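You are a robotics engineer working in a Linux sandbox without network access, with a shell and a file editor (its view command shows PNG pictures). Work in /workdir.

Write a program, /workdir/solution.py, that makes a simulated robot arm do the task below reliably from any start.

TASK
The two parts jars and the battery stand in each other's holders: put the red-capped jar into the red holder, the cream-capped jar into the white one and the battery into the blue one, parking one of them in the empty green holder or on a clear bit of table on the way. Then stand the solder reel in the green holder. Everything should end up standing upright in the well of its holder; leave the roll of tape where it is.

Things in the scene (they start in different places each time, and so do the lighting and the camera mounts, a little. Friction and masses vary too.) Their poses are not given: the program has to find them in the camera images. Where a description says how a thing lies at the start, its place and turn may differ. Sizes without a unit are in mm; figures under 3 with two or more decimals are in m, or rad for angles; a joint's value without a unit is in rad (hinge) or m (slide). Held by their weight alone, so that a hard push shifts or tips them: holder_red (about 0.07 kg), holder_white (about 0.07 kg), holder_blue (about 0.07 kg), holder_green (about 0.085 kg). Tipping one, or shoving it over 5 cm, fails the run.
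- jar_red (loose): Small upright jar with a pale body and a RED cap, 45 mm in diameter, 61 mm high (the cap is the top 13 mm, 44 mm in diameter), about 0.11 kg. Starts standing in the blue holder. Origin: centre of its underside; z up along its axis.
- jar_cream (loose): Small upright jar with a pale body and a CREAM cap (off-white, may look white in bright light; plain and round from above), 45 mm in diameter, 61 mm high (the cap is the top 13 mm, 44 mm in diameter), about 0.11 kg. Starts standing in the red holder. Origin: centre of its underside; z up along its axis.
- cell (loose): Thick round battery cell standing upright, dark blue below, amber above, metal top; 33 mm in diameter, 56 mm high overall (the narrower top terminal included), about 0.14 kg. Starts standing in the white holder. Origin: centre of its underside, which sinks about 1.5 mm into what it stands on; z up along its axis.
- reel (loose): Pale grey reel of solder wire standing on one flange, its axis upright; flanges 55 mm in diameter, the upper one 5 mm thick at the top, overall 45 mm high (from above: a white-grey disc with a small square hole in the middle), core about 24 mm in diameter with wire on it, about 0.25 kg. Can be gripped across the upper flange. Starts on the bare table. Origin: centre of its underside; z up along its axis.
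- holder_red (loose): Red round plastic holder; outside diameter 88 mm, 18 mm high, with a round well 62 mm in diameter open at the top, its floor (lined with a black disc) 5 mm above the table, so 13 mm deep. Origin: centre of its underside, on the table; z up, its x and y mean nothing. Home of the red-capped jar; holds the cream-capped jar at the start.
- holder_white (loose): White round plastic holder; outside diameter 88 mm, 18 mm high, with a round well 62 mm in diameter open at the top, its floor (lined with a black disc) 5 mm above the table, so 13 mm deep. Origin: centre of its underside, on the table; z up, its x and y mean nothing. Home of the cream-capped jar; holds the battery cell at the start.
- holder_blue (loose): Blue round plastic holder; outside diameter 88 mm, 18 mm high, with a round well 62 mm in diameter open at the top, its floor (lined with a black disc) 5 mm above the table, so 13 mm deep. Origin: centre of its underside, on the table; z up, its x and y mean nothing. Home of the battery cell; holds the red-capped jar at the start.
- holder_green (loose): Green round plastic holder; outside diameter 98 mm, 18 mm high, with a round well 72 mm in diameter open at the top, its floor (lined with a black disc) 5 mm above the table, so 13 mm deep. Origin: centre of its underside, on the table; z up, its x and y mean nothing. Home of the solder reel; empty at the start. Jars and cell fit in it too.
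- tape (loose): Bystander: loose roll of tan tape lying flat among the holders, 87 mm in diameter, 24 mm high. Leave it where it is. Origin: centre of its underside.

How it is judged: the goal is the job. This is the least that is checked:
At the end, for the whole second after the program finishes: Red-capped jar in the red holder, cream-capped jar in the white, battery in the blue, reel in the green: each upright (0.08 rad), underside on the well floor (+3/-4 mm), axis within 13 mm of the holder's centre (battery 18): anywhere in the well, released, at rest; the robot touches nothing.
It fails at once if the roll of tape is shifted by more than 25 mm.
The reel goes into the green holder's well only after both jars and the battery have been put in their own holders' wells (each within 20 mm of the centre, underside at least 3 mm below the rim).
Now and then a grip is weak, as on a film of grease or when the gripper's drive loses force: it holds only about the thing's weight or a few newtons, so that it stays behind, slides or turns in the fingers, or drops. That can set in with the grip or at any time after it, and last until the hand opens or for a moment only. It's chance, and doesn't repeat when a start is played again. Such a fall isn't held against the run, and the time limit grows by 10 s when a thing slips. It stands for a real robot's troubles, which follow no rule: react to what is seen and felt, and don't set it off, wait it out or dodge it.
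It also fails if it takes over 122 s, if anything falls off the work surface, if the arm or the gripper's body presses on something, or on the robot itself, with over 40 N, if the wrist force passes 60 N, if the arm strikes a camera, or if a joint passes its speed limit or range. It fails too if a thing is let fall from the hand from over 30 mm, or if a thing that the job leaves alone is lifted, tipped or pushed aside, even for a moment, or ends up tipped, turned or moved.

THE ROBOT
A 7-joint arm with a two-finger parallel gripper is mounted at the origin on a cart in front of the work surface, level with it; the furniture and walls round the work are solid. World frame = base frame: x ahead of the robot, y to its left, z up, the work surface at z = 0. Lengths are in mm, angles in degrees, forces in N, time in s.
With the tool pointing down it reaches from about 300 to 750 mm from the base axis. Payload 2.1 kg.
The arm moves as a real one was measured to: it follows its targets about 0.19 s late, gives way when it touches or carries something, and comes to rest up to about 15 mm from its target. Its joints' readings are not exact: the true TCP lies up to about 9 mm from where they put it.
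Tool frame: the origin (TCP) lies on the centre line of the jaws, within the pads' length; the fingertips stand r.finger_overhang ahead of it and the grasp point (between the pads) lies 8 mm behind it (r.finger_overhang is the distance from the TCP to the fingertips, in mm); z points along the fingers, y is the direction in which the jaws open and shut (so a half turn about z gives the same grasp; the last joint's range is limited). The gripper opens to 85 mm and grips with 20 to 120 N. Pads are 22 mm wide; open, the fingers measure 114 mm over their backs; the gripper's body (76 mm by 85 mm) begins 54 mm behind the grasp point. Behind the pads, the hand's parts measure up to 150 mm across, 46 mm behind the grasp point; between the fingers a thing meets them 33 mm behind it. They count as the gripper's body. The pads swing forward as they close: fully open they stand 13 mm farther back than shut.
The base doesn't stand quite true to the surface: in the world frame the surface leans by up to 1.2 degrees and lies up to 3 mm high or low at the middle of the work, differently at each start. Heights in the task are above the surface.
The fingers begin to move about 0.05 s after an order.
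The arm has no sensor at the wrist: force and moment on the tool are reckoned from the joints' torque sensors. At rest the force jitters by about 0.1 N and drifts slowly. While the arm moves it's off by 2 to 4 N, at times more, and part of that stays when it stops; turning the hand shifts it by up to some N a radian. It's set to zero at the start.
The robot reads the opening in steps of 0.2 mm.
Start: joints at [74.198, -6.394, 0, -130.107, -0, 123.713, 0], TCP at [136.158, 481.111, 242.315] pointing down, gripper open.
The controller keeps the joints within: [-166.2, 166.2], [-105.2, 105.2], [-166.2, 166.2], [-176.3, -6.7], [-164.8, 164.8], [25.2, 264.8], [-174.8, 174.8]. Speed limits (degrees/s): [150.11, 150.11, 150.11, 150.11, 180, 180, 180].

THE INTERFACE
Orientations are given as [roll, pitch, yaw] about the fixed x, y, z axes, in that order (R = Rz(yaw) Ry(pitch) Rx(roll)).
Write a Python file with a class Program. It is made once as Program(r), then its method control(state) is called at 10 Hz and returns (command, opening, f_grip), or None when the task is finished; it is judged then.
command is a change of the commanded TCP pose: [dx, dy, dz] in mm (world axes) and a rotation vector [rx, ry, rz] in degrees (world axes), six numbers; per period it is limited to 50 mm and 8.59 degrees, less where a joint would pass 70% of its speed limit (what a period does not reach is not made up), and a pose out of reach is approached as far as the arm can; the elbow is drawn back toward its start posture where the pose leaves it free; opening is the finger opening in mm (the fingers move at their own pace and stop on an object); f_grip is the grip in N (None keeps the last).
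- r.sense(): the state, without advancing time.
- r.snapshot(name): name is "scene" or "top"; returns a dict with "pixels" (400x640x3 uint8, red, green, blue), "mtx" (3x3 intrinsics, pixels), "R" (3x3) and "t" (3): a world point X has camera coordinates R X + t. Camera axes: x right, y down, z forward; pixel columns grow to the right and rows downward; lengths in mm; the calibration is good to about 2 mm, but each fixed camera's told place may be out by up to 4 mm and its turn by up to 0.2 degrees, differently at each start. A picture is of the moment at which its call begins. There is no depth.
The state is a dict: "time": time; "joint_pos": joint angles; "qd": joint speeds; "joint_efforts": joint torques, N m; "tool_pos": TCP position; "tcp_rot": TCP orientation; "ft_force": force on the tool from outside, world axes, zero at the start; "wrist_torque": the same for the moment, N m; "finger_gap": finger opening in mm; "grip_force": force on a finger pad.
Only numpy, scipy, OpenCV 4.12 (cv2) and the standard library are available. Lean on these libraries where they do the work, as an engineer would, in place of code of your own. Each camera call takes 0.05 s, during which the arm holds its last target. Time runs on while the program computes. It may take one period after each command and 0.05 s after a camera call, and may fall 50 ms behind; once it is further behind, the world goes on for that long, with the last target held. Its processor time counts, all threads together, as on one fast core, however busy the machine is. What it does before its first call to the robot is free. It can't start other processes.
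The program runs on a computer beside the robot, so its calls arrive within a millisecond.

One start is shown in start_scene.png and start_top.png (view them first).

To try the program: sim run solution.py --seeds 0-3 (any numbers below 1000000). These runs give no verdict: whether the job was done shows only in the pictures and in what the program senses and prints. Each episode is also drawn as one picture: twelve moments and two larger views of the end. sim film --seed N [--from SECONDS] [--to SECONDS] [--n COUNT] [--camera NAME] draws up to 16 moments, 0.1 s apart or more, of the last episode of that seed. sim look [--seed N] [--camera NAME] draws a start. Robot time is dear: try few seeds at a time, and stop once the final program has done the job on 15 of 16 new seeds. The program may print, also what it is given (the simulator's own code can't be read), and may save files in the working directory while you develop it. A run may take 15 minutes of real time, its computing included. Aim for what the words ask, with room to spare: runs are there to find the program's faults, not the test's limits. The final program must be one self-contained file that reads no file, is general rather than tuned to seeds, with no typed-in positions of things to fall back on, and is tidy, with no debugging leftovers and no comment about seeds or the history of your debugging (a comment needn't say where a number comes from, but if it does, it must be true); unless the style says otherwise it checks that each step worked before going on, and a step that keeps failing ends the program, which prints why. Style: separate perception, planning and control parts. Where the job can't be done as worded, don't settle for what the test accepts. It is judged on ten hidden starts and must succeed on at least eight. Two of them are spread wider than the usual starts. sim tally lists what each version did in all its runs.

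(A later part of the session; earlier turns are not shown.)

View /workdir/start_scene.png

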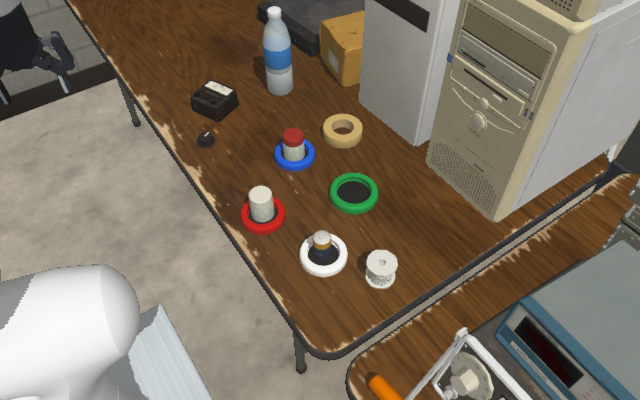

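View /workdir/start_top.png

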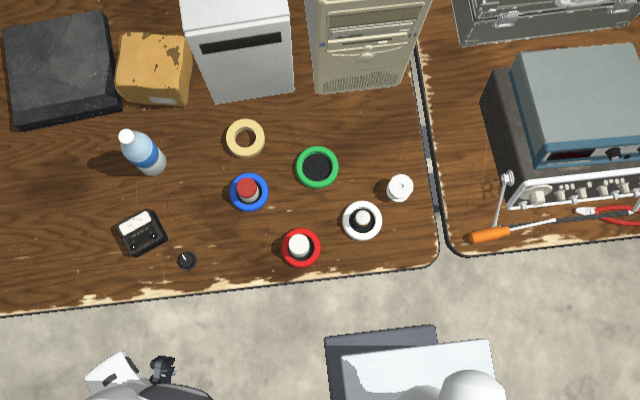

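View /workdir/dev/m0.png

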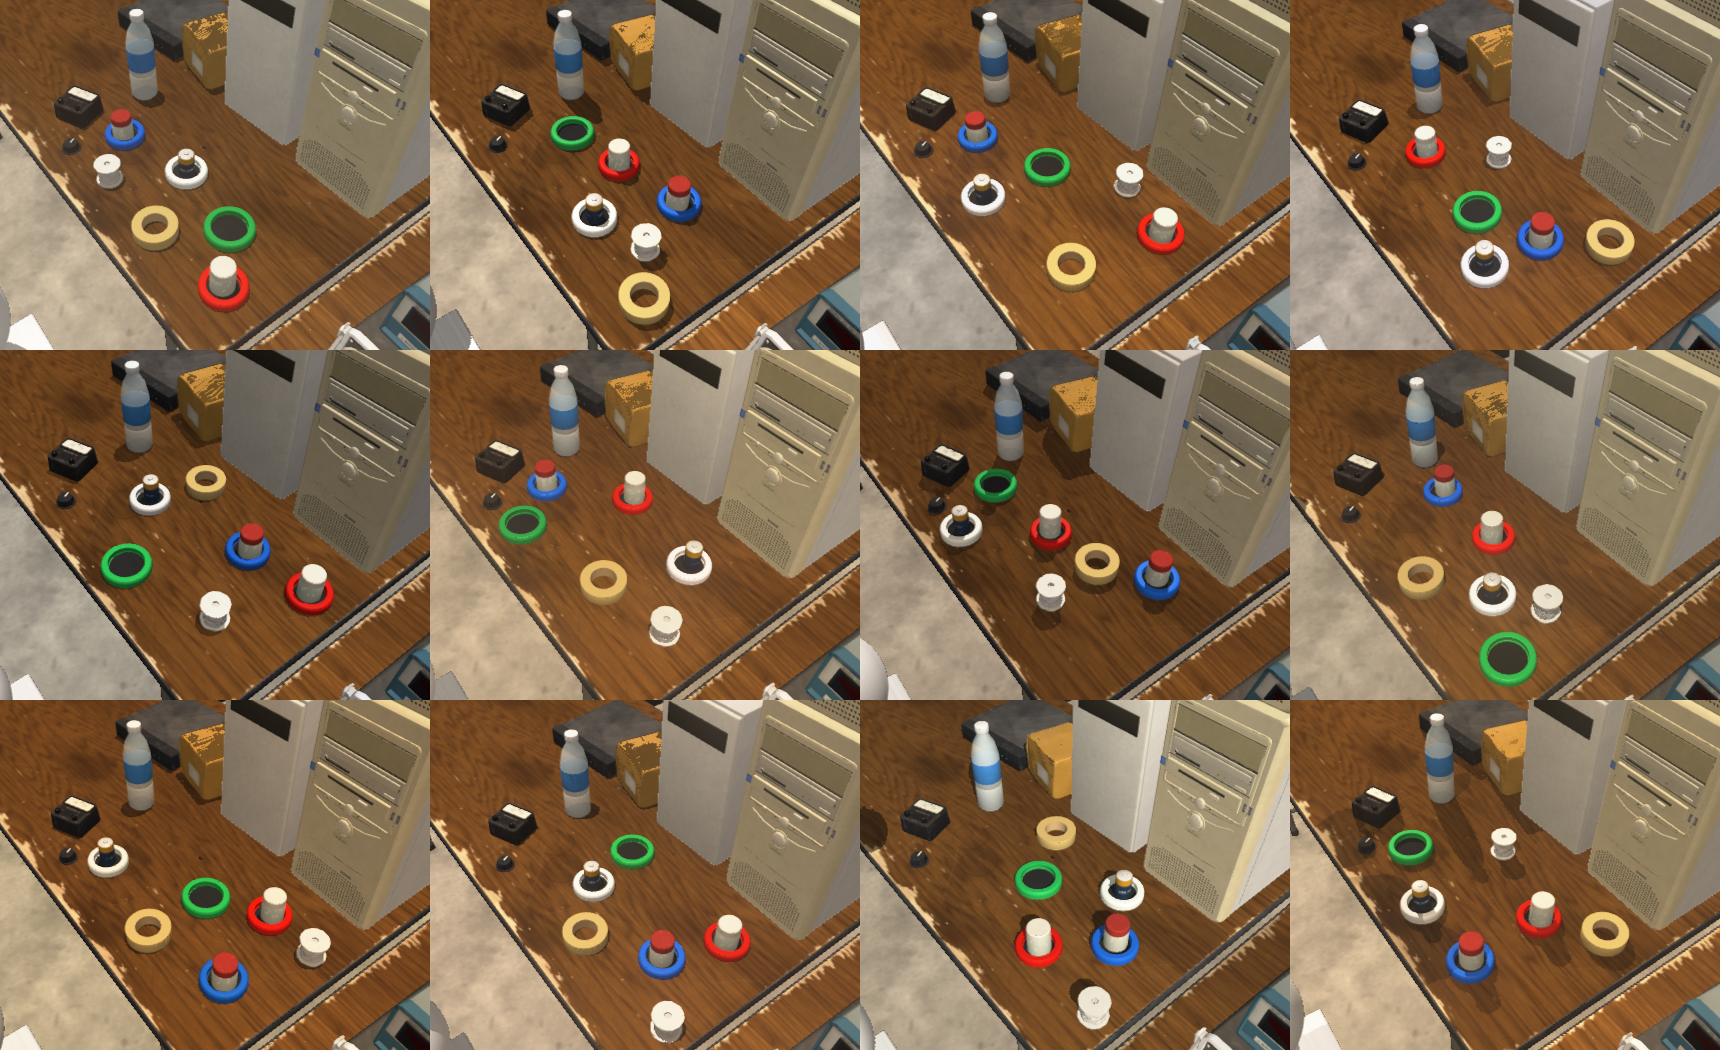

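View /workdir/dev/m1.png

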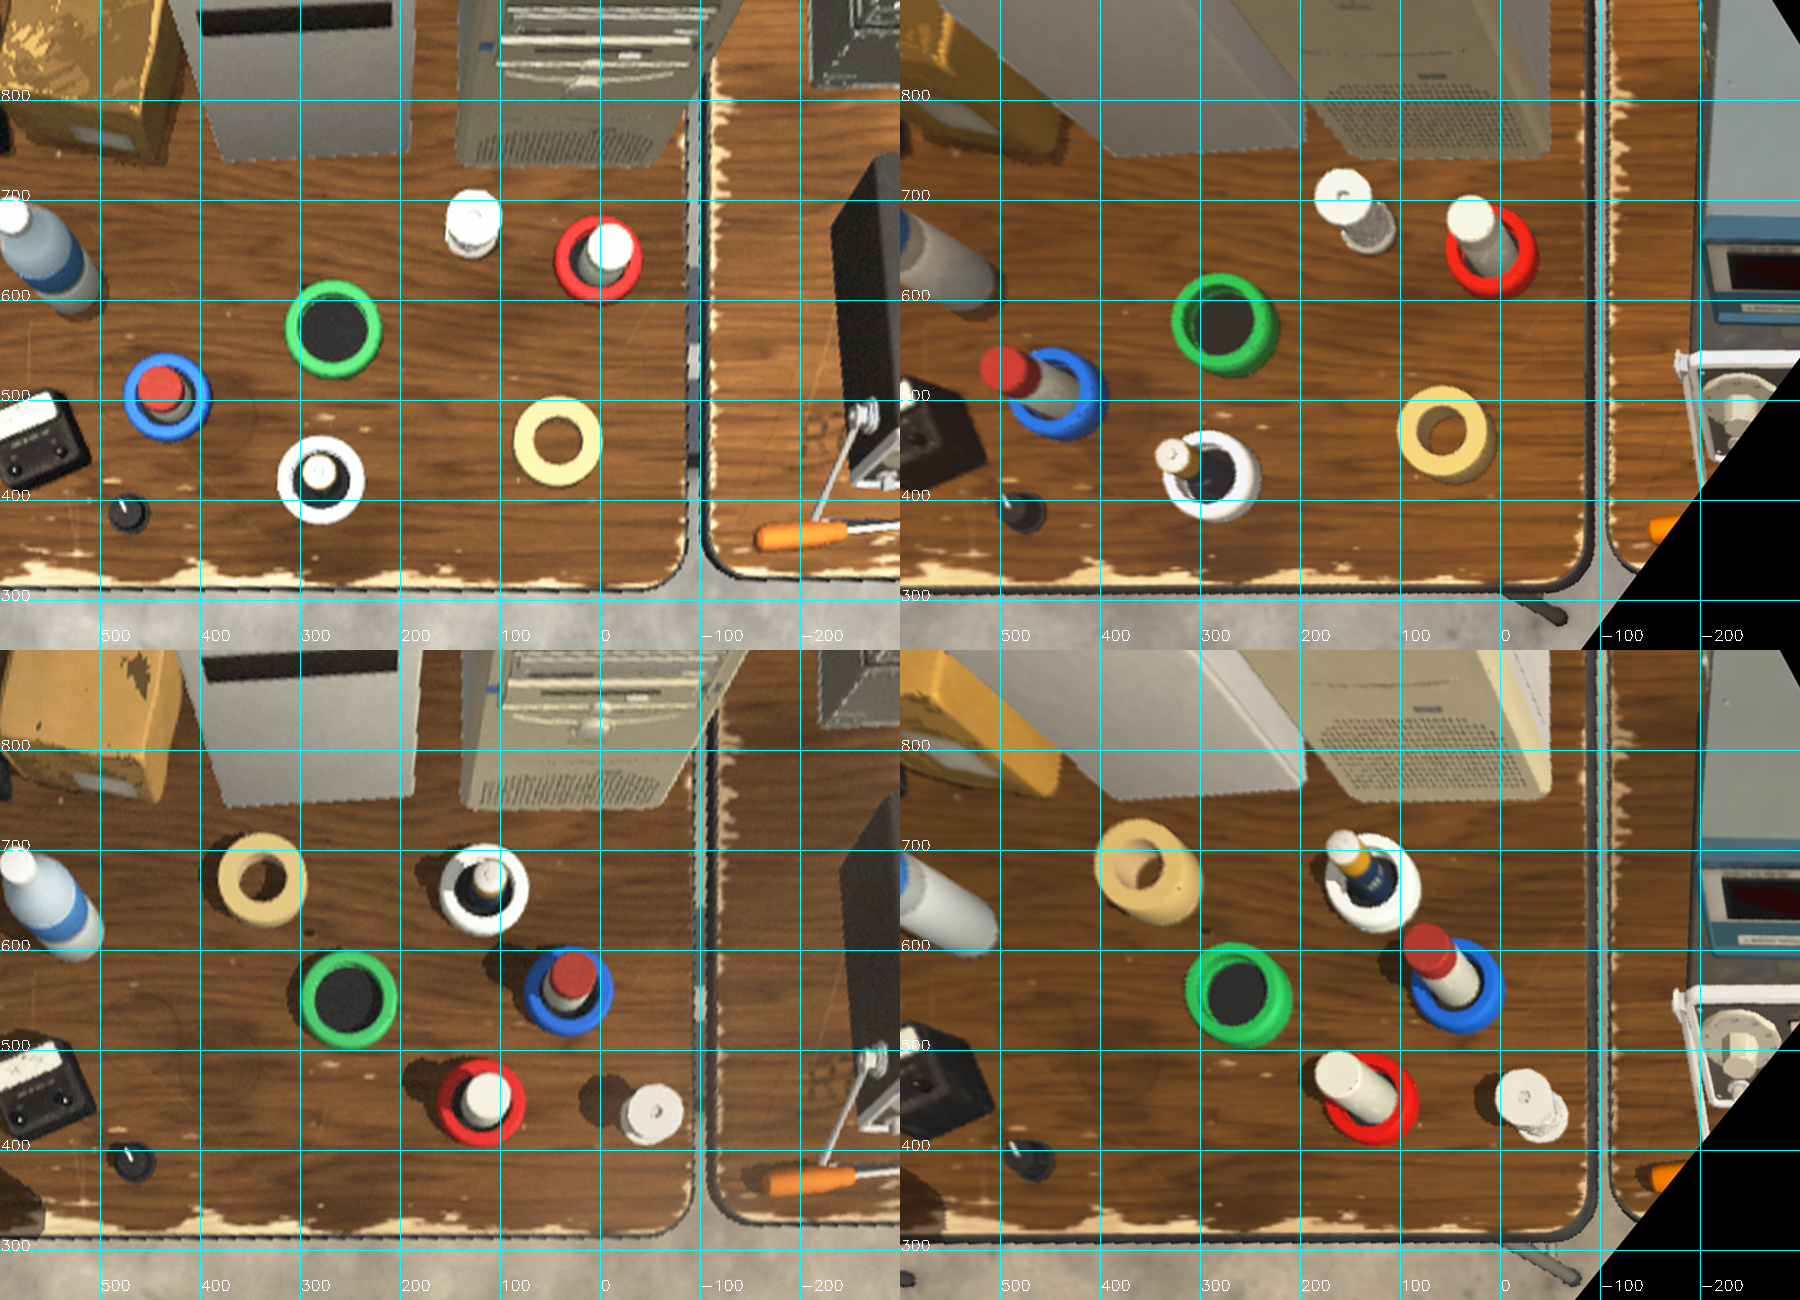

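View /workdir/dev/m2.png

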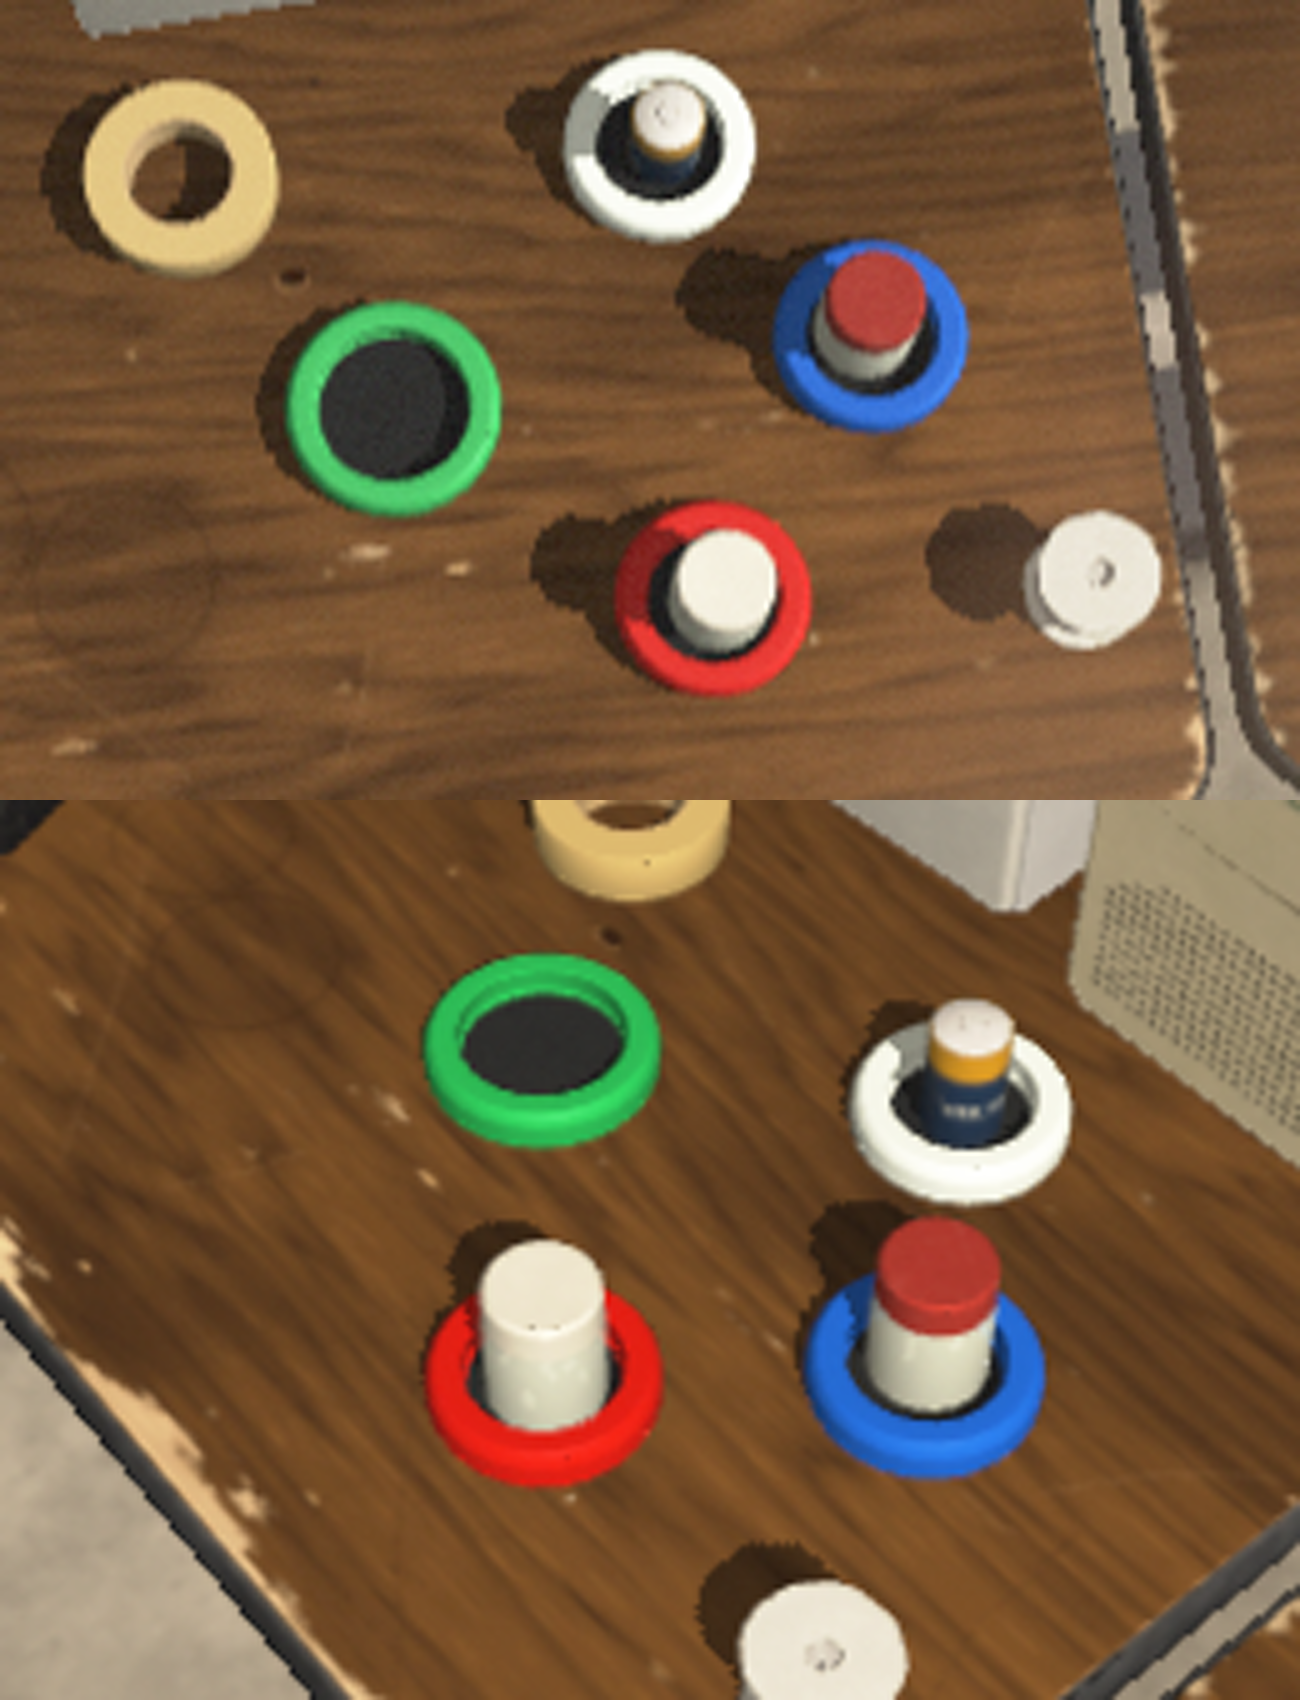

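```bash
cd /workdir; cat > dev/exp1.py <<'E'
import numpy as np, pickle
from scipy.spatial.transform import Rotation as Ro
class Program:
    def __init__(s,r):
        s.r=r; s.g=s.run(); s.log=[]; s.shots=[]; s.op=85
    def control(s,st):
        s.st=st
        c=next(s.g,None)
        if c is None:
            pickle.dump((s.log,s.shots),open('/workdir/dev/exp1.pk','wb')); return None
        s.log.append((st,s.p.copy(),s.R.as_matrix(),s.op))
        return c,s.op,40
    def shot(s): s.shots.append(dict(st=s.r.sense(),top=s.r.snapshot('top'),scene=s.r.snapshot('scene')))
    def mv(s,p,yaw,T,w=12):
        p0,R0=s.p.copy(),s.R; R1=Ro.from_euler('xyz',[180,0,yaw],degrees=True); rv=(R1*R0.inv()).as_rotvec()
        n=int(T*10)
        for i in range(1,n+1):
            u=i/n; u=u*u*(3-2*u)
            pn=p0+u*(np.array(p)-p0); Rn=Ro.from_rotvec(u*rv)*R0
            c=np.r_[pn-s.p,(Rn*s.R.inv()).as_rotvec(degrees=True)]; s.p,s.R=pn,Rn
            yield c
        yield from s.wait(w)
        print(np.round(s.st['time'],1),p,yaw,np.round(s.st['tool_pos']-s.p,1),np.round((Ro.from_euler('xyz',s.st['tcp_rot'],degrees=True)*s.R.inv()).as_rotvec(degrees=True),2),np.round(s.st['ft_force'],1))
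    def wait(s,n):
        for i in range(n): yield np.zeros(6)
    def run(s):
        s.p=s.st['tool_pos'].copy(); s.R=Ro.from_euler('xyz',s.st['tcp_rot'],degrees=True)
        s.shot()
        yield from s.mv([400,250,200],53,2,3)
        yield from s.mv([520,200,110],53,1.2); s.shot()
        s.op=0; yield from s.wait(12); s.shot()
        s.op=45; yield from s.wait(8); s.shot()
        s.op=85
        yield from s.mv([520,200,110],0,1.2); s.shot()
        for d in ([2,0,0],[4,0,0],[6,0,0],[6,3,0],[6,6,0],[6,6,-3],[6,6,-6],[0,0,0]):
            yield from s.mv(list(np.array([520,200,110])+d),0,.1,7)
        yield from s.mv([640,50,110],0,1.5); s.shot()
        yield from s.mv([420,0,110],40,1.5); s.shot()
        yield from s.mv([480,400,110],60,2.); s.shot()
        yield from s.mv([480,400,170],60,.6);
        yield from s.mv([480,400,110],60,2.);
E
sim run dev/exp1.py --seeds 0; python3 - <<'E'
import pickle,cv2,numpy as np
import matplotlib; matplotlib.use('Agg')
E
python3 - <<'E'
import pickle,cv2,numpy as np
log,sh=pickle.load(open('dev/exp1.pk','rb'))
def crop(c,p):
    u=c['mtx']@(c['R']@p+c['t']); u=u[:2]/u[2]
    return cv2.resize(cv2.getRectSubPix(c['pixels'][...,::-1].copy(),(140,140),tuple(np.round(u)+[.5,-19.5])),None,fx=3,fy=3,interpolation=cv2.INTER_CUBIC)
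rows=[np.hstack([crop(s[n],s['st']['tool_pos']) for s in ss]) for ss in (sh[:4],sh[4:]) for n in('scene','top')]
cv2.imwrite('dev/m0.png',np.vstack(rows))
np.set_printoptions(suppress=True,precision=1,linewidth=200)
for st,p,R,op in log[:70]+log[-65:]: print(round(st['time'],2),p,st['tool_pos']-p,st['ft_force'],st['finger_gap'])
E
```

View /workdir/dev/m0.png

```text
seed 0: ran (31.2 s)
  peaks (forces smoothed over 0.04 s; joint_speed as a share of its limit): {'wrist_N': 0.95, 'joint_speed': 0.35}
  printed:
    2.4 [400, 250, 200] 53 [-5.6 -3.8 -1.4] [-0.18  0.62 -0.72] [ 0.2  0.2 -1.3]
    4.8 [520, 200, 110] 53 [-5.3 -1.2 -2. ] [-0.1   0.67 -0.47] [ 0.6 -0.6 -0.6]
    9.5 [520, 200, 110] 0 [-4.8 -1.  -2.4] [0.03 0.75 0.35] [ 3.3 -3.9 -0.7]
    10.4 [np.int64(522), np.int64(200), np.int64(110)] 0 [-5.6 -1.  -1.6] [0.22 0.7  0.28] [ 2.9 -4.7  0.3]
    11.2 [np.int64(524), np.int64(200), np.int64(110)] 0 [-6.  -1.  -0.6] [0.28 0.56 0.28] [ 2.6 -4.1  0.2]
    12.0 [np.int64(526), np.int64(200), np.int64(110)] 0 [-6.  -1.1 -0.2] [0.32 0.45 0.29] [ 3.2 -3.6 -0.6]
    12.8 [np.int64(526), np.int64(203), np.int64(110)] 0 [-5.8 -1.1 -0.2] [0.32 0.4  0.29] [ 3.2 -3.  -0.3]
    13.6 [np.int64(526), np.int64(206), np.int64(110)] 0 [-5.7 -1.1 -0.3] [0.34 0.35 0.29] [ 2.7 -4.1 -0.1]
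    14.4 [np.int64(526), np.int64(206), np.int64(107)] 0 [-6.4 -1.4 -0.1] [0.23 0.61 0.28] [ 2.4 -3.3  0.3]
    15.2 [np.int64(526), np.int64(206), np.int64(104)] 0 [-7.  -1.7  0.1] [0.15 0.81 0.28] [ 2.9 -3.9  0. ]
    16.0 [np.int64(520), np.int64(200), np.int64(110)] 0 [ 0.2  1.3 -5.9] [0.1  0.79 0.02] [ 3.3 -3.1 -0.8]
    18.7 [640, 50, 110] 0 [-1.5 -0.8 -1.8] [-0.56 -1.02 -0.46] [ 2.8 -4.1 -0.2]
    21.5 [420, 0, 110] 40 [ 0.8  4.1 -3.2] [ 0.49  1.12 -0.89] [ 3.2 -0.5 -0.7]
    24.8 [480, 400, 110] 60 [ 0.6 -2.2 -2.8] [ 0.43 -0.87  0.07] [-0.4  1.   0.2]
    26.7 [480, 400, 170] 60 [ 4.6  0.9 -3.7] [ 0.22 -0.99 -0.52] [ 0.1 -0.3  0.4]
    29.9 [480, 400, 110] 60 [-0.3 -2.9  0.7] [-0.79  0.28 -0.49] [0.7 0.9 0. ]
seed 0 drawn, picture: /workdir/pics/film_25_0.png
1 run
0.0 [138.  479.1 240.9] [-1.9  1.7  0.3] [0. 0. 0.] 85.491
0.2 [143.5 474.3 240.1] [-7.4  6.5  1.2] [-0.1 -0.  -0. ] 85.077
0.3 [152.1 466.8 238.7] [-16.   13.9   2.4] [-0.5 -0.4  0.4] 85.077
0.4 [163.5 456.8 236.9] [-25.8  22.6   3.3] [-0.9 -0.   0.7] 85.077
0.5 [177.3 444.7 234.8] [-34.6  31.1   3.3] [-1.2  0.4 -0.5] 85.077
0.6 [193.1 430.9 232.3] [-41.4  38.4   2.7] [-1.   0.6 -0.7] 85.077
0.7 [210.4 415.8 229.6] [-46.4  44.1   2.5] [-1.4  1.  -1. ] 85.077
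0.8 [229.  399.6 226.7] [-49.6  48.5   2.9] [-0.7  1.2 -0.6] 85.077
0.9 [248.3 382.6 223.7] [-51.6  51.3   3.8] [-0.2  1.2 -0.9] 85.077
1.0 [268.  365.4 220.6] [-52.8  52.7   4.6] [-0.7  0.9 -0.8] 85.077
1.1 [287.8 348.1 217.5] [-53.3  53.    5.3] [-0.1  0.7 -0.8] 85.077
1.2 [307.1 331.2 214.5] [-53.1  52.2   5.7] [ 0.7  0.9 -0.9] 85.077
1.3 [325.6 315.  211.6] [-52.   50.5   5.7] [-0.6  0.5 -0.2] 85.077
1.4 [343.  299.9 208.9] [-50.   47.9   5.5] [ 0.3  1.6 -0.9] 85.077
1.5 [358.8 286.1 206.4] [-47.2  44.2   5.3] [ 0.5  1.4 -0.8] 85.077
1.6 [372.6 274.  204.3] [-43.9  39.4   5.8] [ 1.1  1.1 -1.4] 85.077
1.7 [384.  264.  202.5] [-39.8  33.7   6.7] [-0.1 -0.5 -0.3] 85.077
1.8 [392.6 256.5 201.2] [-34.7  27.    6.6] [ 1.2 -0.9 -0.4] 85.077
1.9 [398.1 251.7 200.3] [-28.7  19.2   5. ] [ 1.4 -0.8 -0.4] 85.077
2.0 [400. 250. 200.] [-21.4  10.5   2.6] [ 0.6  0.1 -1.6] 85.077
2.1 [400. 250. 200.] [-14.1   3.    0.6] [ 0.4 -0.3 -1.2] 85.077
2.2 [400. 250. 200.] [-9.1 -1.4 -0.6] [ 0.8  0.5 -0.6] 85.077
2.3 [400. 250. 200.] [-6.4 -3.5 -1.2] [-0.2  0.7 -0.4] 85.077
2.4 [402.4 249.  198.2] [-7.9 -2.8  0.4] [ 0.2  0.2 -1.3] 85.077
2.5 [408.9 246.3 193.3] [-14.5   0.3   5.4] [ 0.4 -0.1 -1.3] 85.077
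2.6 [418.8 242.2 185.9] [-24.    4.5  12.7] [ 0.5  0.  -0.9] 85.077
2.7 [431.1 237.  176.7] [-33.5   8.3  20.6] [-0.1 -0.  -0.8] 85.077
2.8 [445.1 231.2 166.1] [-41.4  10.6  27.5] [ 0.2 -0.3 -0. ] 85.077
2.9 [460. 225. 155.] [-47.1  12.1  32.4] [0.9 0.1 0.2] 85.077
3.0 [474.9 218.8 143.9] [-50.5  12.9  34.9] [ 0.6 -0.2 -0.5] 85.077
3.1 [488.9 213.  133.3] [-51.3  12.9  35.1] [ 0.7 -0.1  0. ] 85.077
3.2 [501.2 207.8 124.1] [-49.4  11.9  33.1] [ 0.1 -0.1 -0.2] 85.077
3.3 [511.1 203.7 116.7] [-44.6   9.7  29. ] [ 0.2  0.  -1.2] 85.077
3.4 [517.6 201.  111.8] [-37.1   6.   22.9] [-0.1  0.2 -0.1] 85.077
3.5 [520. 200. 110.] [-26.9   1.   14.9] [ 0.7  0.5 -0.4] 85.077
3.6 [520. 200. 110.] [-16.8  -3.6   7. ] [ 0.9 -1.1 -1.5] 85.077
3.7 [520. 200. 110.] [-10.   -6.1   1.4] [ 1.1 -0.2 -0.9] 85.077
3.8 [520. 200. 110.] [-6.6 -6.4 -1.5] [ 0.9 -0.9 -0.6] 85.077
3.9 [520. 200. 110.] [-5.5 -5.2 -2. ] [ 0.8 -0.9 -0.4] 85.077
4.0 [520. 200. 110.] [-5.2 -3.7 -1.6] [ 0.1 -0.1 -0. ] 85.077
4.1 [520. 200. 110.] [-5.  -2.8 -1.4] [ 0.4  0.1 -0.3] 85.077
4.2 [520. 200. 110.] [-5.  -2.4 -1.4] [ 0.7  0.2 -0.3] 85.077
4.3 [520. 200. 110.] [-5.1 -2.3 -1.6] [ 1.3 -0.1 -0.7] 85.077
4.4 [520. 200. 110.] [-5.1 -2.1 -1.7] [ 0.7 -0.3 -1.1] 85.077
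4.5 [520. 200. 110.] [-5.1 -1.9 -1.8] [ 1.1 -0.5 -0.7] 85.077
4.6 [520. 200. 110.] [-5.2 -1.7 -1.9] [ 1.  -0.5 -0.5] 85.077
4.7 [520. 200. 110.] [-5.3 -1.4 -1.9] [ 0.6 -0.4 -0.3] 85.077
4.8 [520. 200. 110.] [-5.3 -1.2 -2. ] [ 0.6 -0.6 -0.6] 85.077
5.0 [520. 200. 110.] [-5.3 -0.9 -2.1] [ 0.5 -0.6 -0.9] 79.488
5.1 [520. 200. 110.] [-5.3 -0.8 -2.1] [ 0.5 -0.8 -0.7] 65.826
5.2 [520. 200. 110.] [-5.4 -0.5 -2.2] [ 0.2 -1.1 -0.4] 51.129
5.3 [520. 200. 110.] [-5.5 -0.3 -2.2] [ 0.7 -0.9 -0.5] 35.604
5.4 [520. 200. 110.] [-5.5 -0.2 -2.3] [ 0.6 -0.9 -0.5] 19.665
5.5 [520. 200. 110.] [-5.5 -0.2 -2.3] [ 0.6 -1.  -0.6] 4.14
5.6 [520. 200. 110.] [-5.5 -0.3 -2.4] [ 0.5 -1.  -0.5] 0.0
5.7 [520. 200. 110.] [-5.4 -0.3 -2.4] [ 0.6 -1.1 -0.7] 0.0
5.8 [520. 200. 110.] [-5.4 -0.3 -2.4] [ 0.6 -0.9 -0.6] 0.0
5.9 [520. 200. 110.] [-5.4 -0.4 -2.4] [ 0.8 -1.  -0.5] 0.0
6.0 [520. 200. 110.] [-5.4 -0.4 -2.5] [ 0.9 -0.9 -0.5] 0.0
6.1 [520. 200. 110.] [-5.4 -0.4 -2.5] [ 0.8 -0.6 -0.7] 0.0
6.3 [520. 200. 110.] [-5.3 -0.5 -2.5] [ 1.  -0.7 -0.9] 6.002999999999999
6.4 [520. 200. 110.] [-5.3 -0.5 -2.6] [ 1.1 -0.7 -0.7] 20.7
6.5 [520. 200. 110.] [-5.3 -0.4 -2.6] [ 1.  -0.6 -0.5] 35.81099999999999
6.6 [520. 200. 110.] [-5.3 -0.4 -2.6] [ 1.  -0.7 -0.6] 44.919000000000004
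6.7 [520. 200. 110.] [-5.3 -0.4 -2.6] [ 1.  -0.3 -0.7] 44.919000000000004
6.8 [520. 200. 110.] [-5.3 -0.5 -2.6] [ 0.7 -0.3 -0.7] 44.919000000000004
6.9 [520. 200. 110.] [-5.2 -0.5 -2.6] [ 0.7 -0.2 -0.5] 44.919000000000004
7.0 [520. 200. 110.] [-5.2 -0.5 -2.7] [ 0.6 -0.1 -0.7] 44.919000000000004
7.2 [520. 200. 110.] [-5.2 -0.6 -2.7] [ 0.6  0.2 -0.6] 50.922
7.3 [520. 200. 110.] [-5.2 -0.6 -2.7] [ 1.1 -0.8 -1. ] 65.41199999999999
23.3 [478.3 388.8 110. ] [-13.9 -51.    2.6] [1.7 0.2 0.4] 85.077
23.4 [479.6 397.1 110. ] [-12.3 -38.7   2.1] [ 1.3 -0.  -0.4] 85.077
23.5 [480. 400. 110.] [-10.4 -24.2   1.3] [ 0.4 -0.2 -0.5] 85.077
23.6 [480. 400. 110.] [ -8.6 -10.8   0.4] [ 1.1 -0.7 -1.2] 85.077
23.7 [480. 400. 110.] [-6.8 -2.5 -0.5] [-0.2  0.1  0.6] 85.077
23.8 [480. 400. 110.] [-4.9  0.7 -1.5] [ 0.3 -0.2 -0.6] 85.077
23.9 [480. 400. 110.] [-3.2  0.7 -2.1] [ 0.3 -0.  -1. ] 85.077
24.0 [480. 400. 110.] [-1.9 -0.3 -2.1] [-0.  -0.1 -1.2] 85.077
24.1 [480. 400. 110.] [-1.1 -0.9 -2.1] [ 0.9 -0.1 -1.3] 85.077
24.2 [480. 400. 110.] [-0.6 -1.2 -2.2] [ 0.9 -0.2 -0.8] 85.077
24.3 [480. 400. 110.] [-0.4 -1.4 -2.3] [ 1.  -0.4 -0.8] 85.077
24.4 [480. 400. 110.] [-0.2 -1.5 -2.5] [ 0.9 -0.7 -0.1] 85.077
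24.5 [480. 400. 110.] [ 0.  -1.7 -2.6] [ 0.1 -0.3 -0.4] 85.077
24.6 [480. 400. 110.] [ 0.3 -2.  -2.7] [0.3 0.6 0. ] 85.077
24.7 [480. 400. 110.] [ 0.5 -2.2 -2.8] [-0.2  0.7  0.1] 85.077
24.8 [480.  400.  114.4] [ 0.6 -2.2 -7.3] [-0.4  1.   0.2] 85.077
25.0 [480.  400.  125.6] [  0.6  -2.  -18.5] [-0.3  0.4 -0.1] 85.077
25.1 [480. 400. 140.] [  0.9  -1.7 -32.3] [-0.5  0.4 -0.8] 85.077
25.2 [480.  400.  154.4] [  1.8  -0.8 -44.1] [-0.6  0.4 -2. ] 85.077
25.3 [480.  400.  165.6] [  3.3   0.3 -48.1] [-0.3  0.8 -1.7] 85.077
25.4 [480. 400. 170.] [  4.7   1.3 -40.2] [ 1.6 -0.6 -1.1] 85.077
25.5 [480. 400. 170.] [  5.6   1.9 -25.3] [0.2 0.4 0. ] 85.077
25.6 [480. 400. 170.] [  5.7   2.  -12.3] [ 1.4 -0.1 -0.1] 85.077
25.7 [480. 400. 170.] [ 5.2  1.7 -4.8] [ 0.4 -0.6  1. ] 85.077
25.8 [480. 400. 170.] [ 4.9  1.6 -3. ] [0.4 0.1 0.8] 85.077
25.9 [480. 400. 170.] [ 4.7  1.3 -3.2] [ 0.4  0.2 -0.1] 85.077
26.0 [480. 400. 170.] [ 4.7  1.1 -3.3] [0.6 0.2 0.7] 85.077
26.1 [480. 400. 170.] [ 4.7  1.  -3.4] [0.6 0.2 0.9] 85.077
26.2 [480. 400. 170.] [ 4.7  1.  -3.4] [ 0.5 -0.   0.7] 85.077
26.3 [480. 400. 170.] [ 4.7  1.  -3.5] [0.5 0.  0.4] 85.077
26.4 [480. 400. 170.] [ 4.6  1.  -3.6] [ 0.3 -0.1  0.5] 85.077
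26.5 [480. 400. 170.] [ 4.6  1.  -3.6] [ 0.2 -0.2  0.6] 85.077
26.6 [480. 400. 170.] [ 4.6  1.  -3.7] [ 0.1 -0.4  0.4] 85.077
26.7 [480.  400.  169.6] [ 4.6  0.9 -3.3] [ 0.1 -0.3  0.4] 85.077
26.8 [480.  400.  168.3] [ 4.6  0.9 -2.1] [ 0.3 -0.5  0.4] 85.077
26.9 [480.  400.  166.4] [ 4.6  0.9 -0.1] [ 0.1 -0.7  0.4] 85.077
27.0 [480.  400.  163.8] [4.6 0.9 2.4] [ 0.1 -0.4  0.4] 85.077
27.1 [480.  400.  160.6] [4.5 0.8 5.4] [ 0.7 -0.4  0.3] 85.077
27.2 [480. 400. 157.] [4.1 0.4 8.3] [0.5 0.1 0.4] 85.077
27.3 [480.  400.  153.1] [ 3.2 -0.3 10.4] [ 1.5 -0.  -0.8] 85.077
27.4 [480.  400.  148.9] [ 2.3 -1.1 11.8] [1.7 0.6 0.3] 85.077
27.5 [480.  400.  144.5] [ 1.3 -2.  12.8] [0.8 0.9 0.6] 85.077
27.6 [480. 400. 140.] [ 0.3 -2.8 13.4] [0.4 1.  0.2] 85.077
27.7 [480.  400.  135.5] [-0.2 -3.2 13.8] [ 0.6  0.2 -0.1] 85.077
27.8 [480.  400.  131.1] [-0.3 -3.3 13.9] [-0.4 -0.5  0.5] 85.077
27.9 [480.  400.  126.9] [-0.4 -3.3 13.5] [0.4 0.7 0.3] 85.077
28.0 [480. 400. 123.] [-0.4 -3.2 12.8] [-0.1 -0.1  0.4] 85.077
28.1 [480.  400.  119.4] [-0.4 -3.2 11.9] [1.1 0.1 0.8] 85.077
28.2 [480.  400.  116.2] [-0.4 -3.2 10.8] [ 0.4 -0.  -0.7] 85.077
28.3 [480.  400.  113.6] [-0.4 -3.2  9.5] [0.8 0.4 0.2] 85.077
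28.4 [480.  400.  111.7] [-0.4 -3.2  8. ] [1.5 0.3 0.7] 85.077
28.5 [480.  400.  110.4] [-0.4 -3.1  6.2] [ 1.2 -0.1  0.3] 85.077
28.6 [480. 400. 110.] [-0.4 -3.1  4.1] [ 1.3  0.2 -0.4] 85.077
28.7 [480. 400. 110.] [-0.4 -3.1  2.2] [1.5 0.9 0. ] 85.077
28.8 [480. 400. 110.] [-0.3 -3.   1.1] [1.2 1.2 0.2] 85.077
28.9 [480. 400. 110.] [-0.3 -3.   0.7] [0.7 1.  0.2] 85.077
29.0 [480. 400. 110.] [-0.3 -3.   0.7] [0.8 0.9 0.2] 85.077
29.1 [480. 400. 110.] [-0.3 -2.9  0.7] [0.7 0.8 0.2] 85.077
29.2 [480. 400. 110.] [-0.3 -2.9  0.7] [0.7 0.8 0.2] 85.077
29.3 [480. 400. 110.] [-0.3 -2.9  0.7] [0.7 0.8 0. ] 85.077
29.4 [480. 400. 110.] [-0.3 -2.9  0.7] [0.7 0.7 0.1] 85.077
29.5 [480. 400. 110.] [-0.3 -2.9  0.7] [0.7 0.8 0.1] 85.077
29.6 [480. 400. 110.] [-0.3 -2.9  0.7] [0.7 0.7 0. ] 85.077
29.7 [480. 400. 110.] [-0.3 -2.9  0.7] [ 0.8  0.7 -0. ] 85.077
29.8 [480. 400. 110.] [-0.3 -2.9  0.7] [0.7 0.8 0.1] 85.077
Traceback (most recent call last):
  File "<stdin>", line 2, in <module>
ModuleNotFoundError: No module named 'matplotlib'
```

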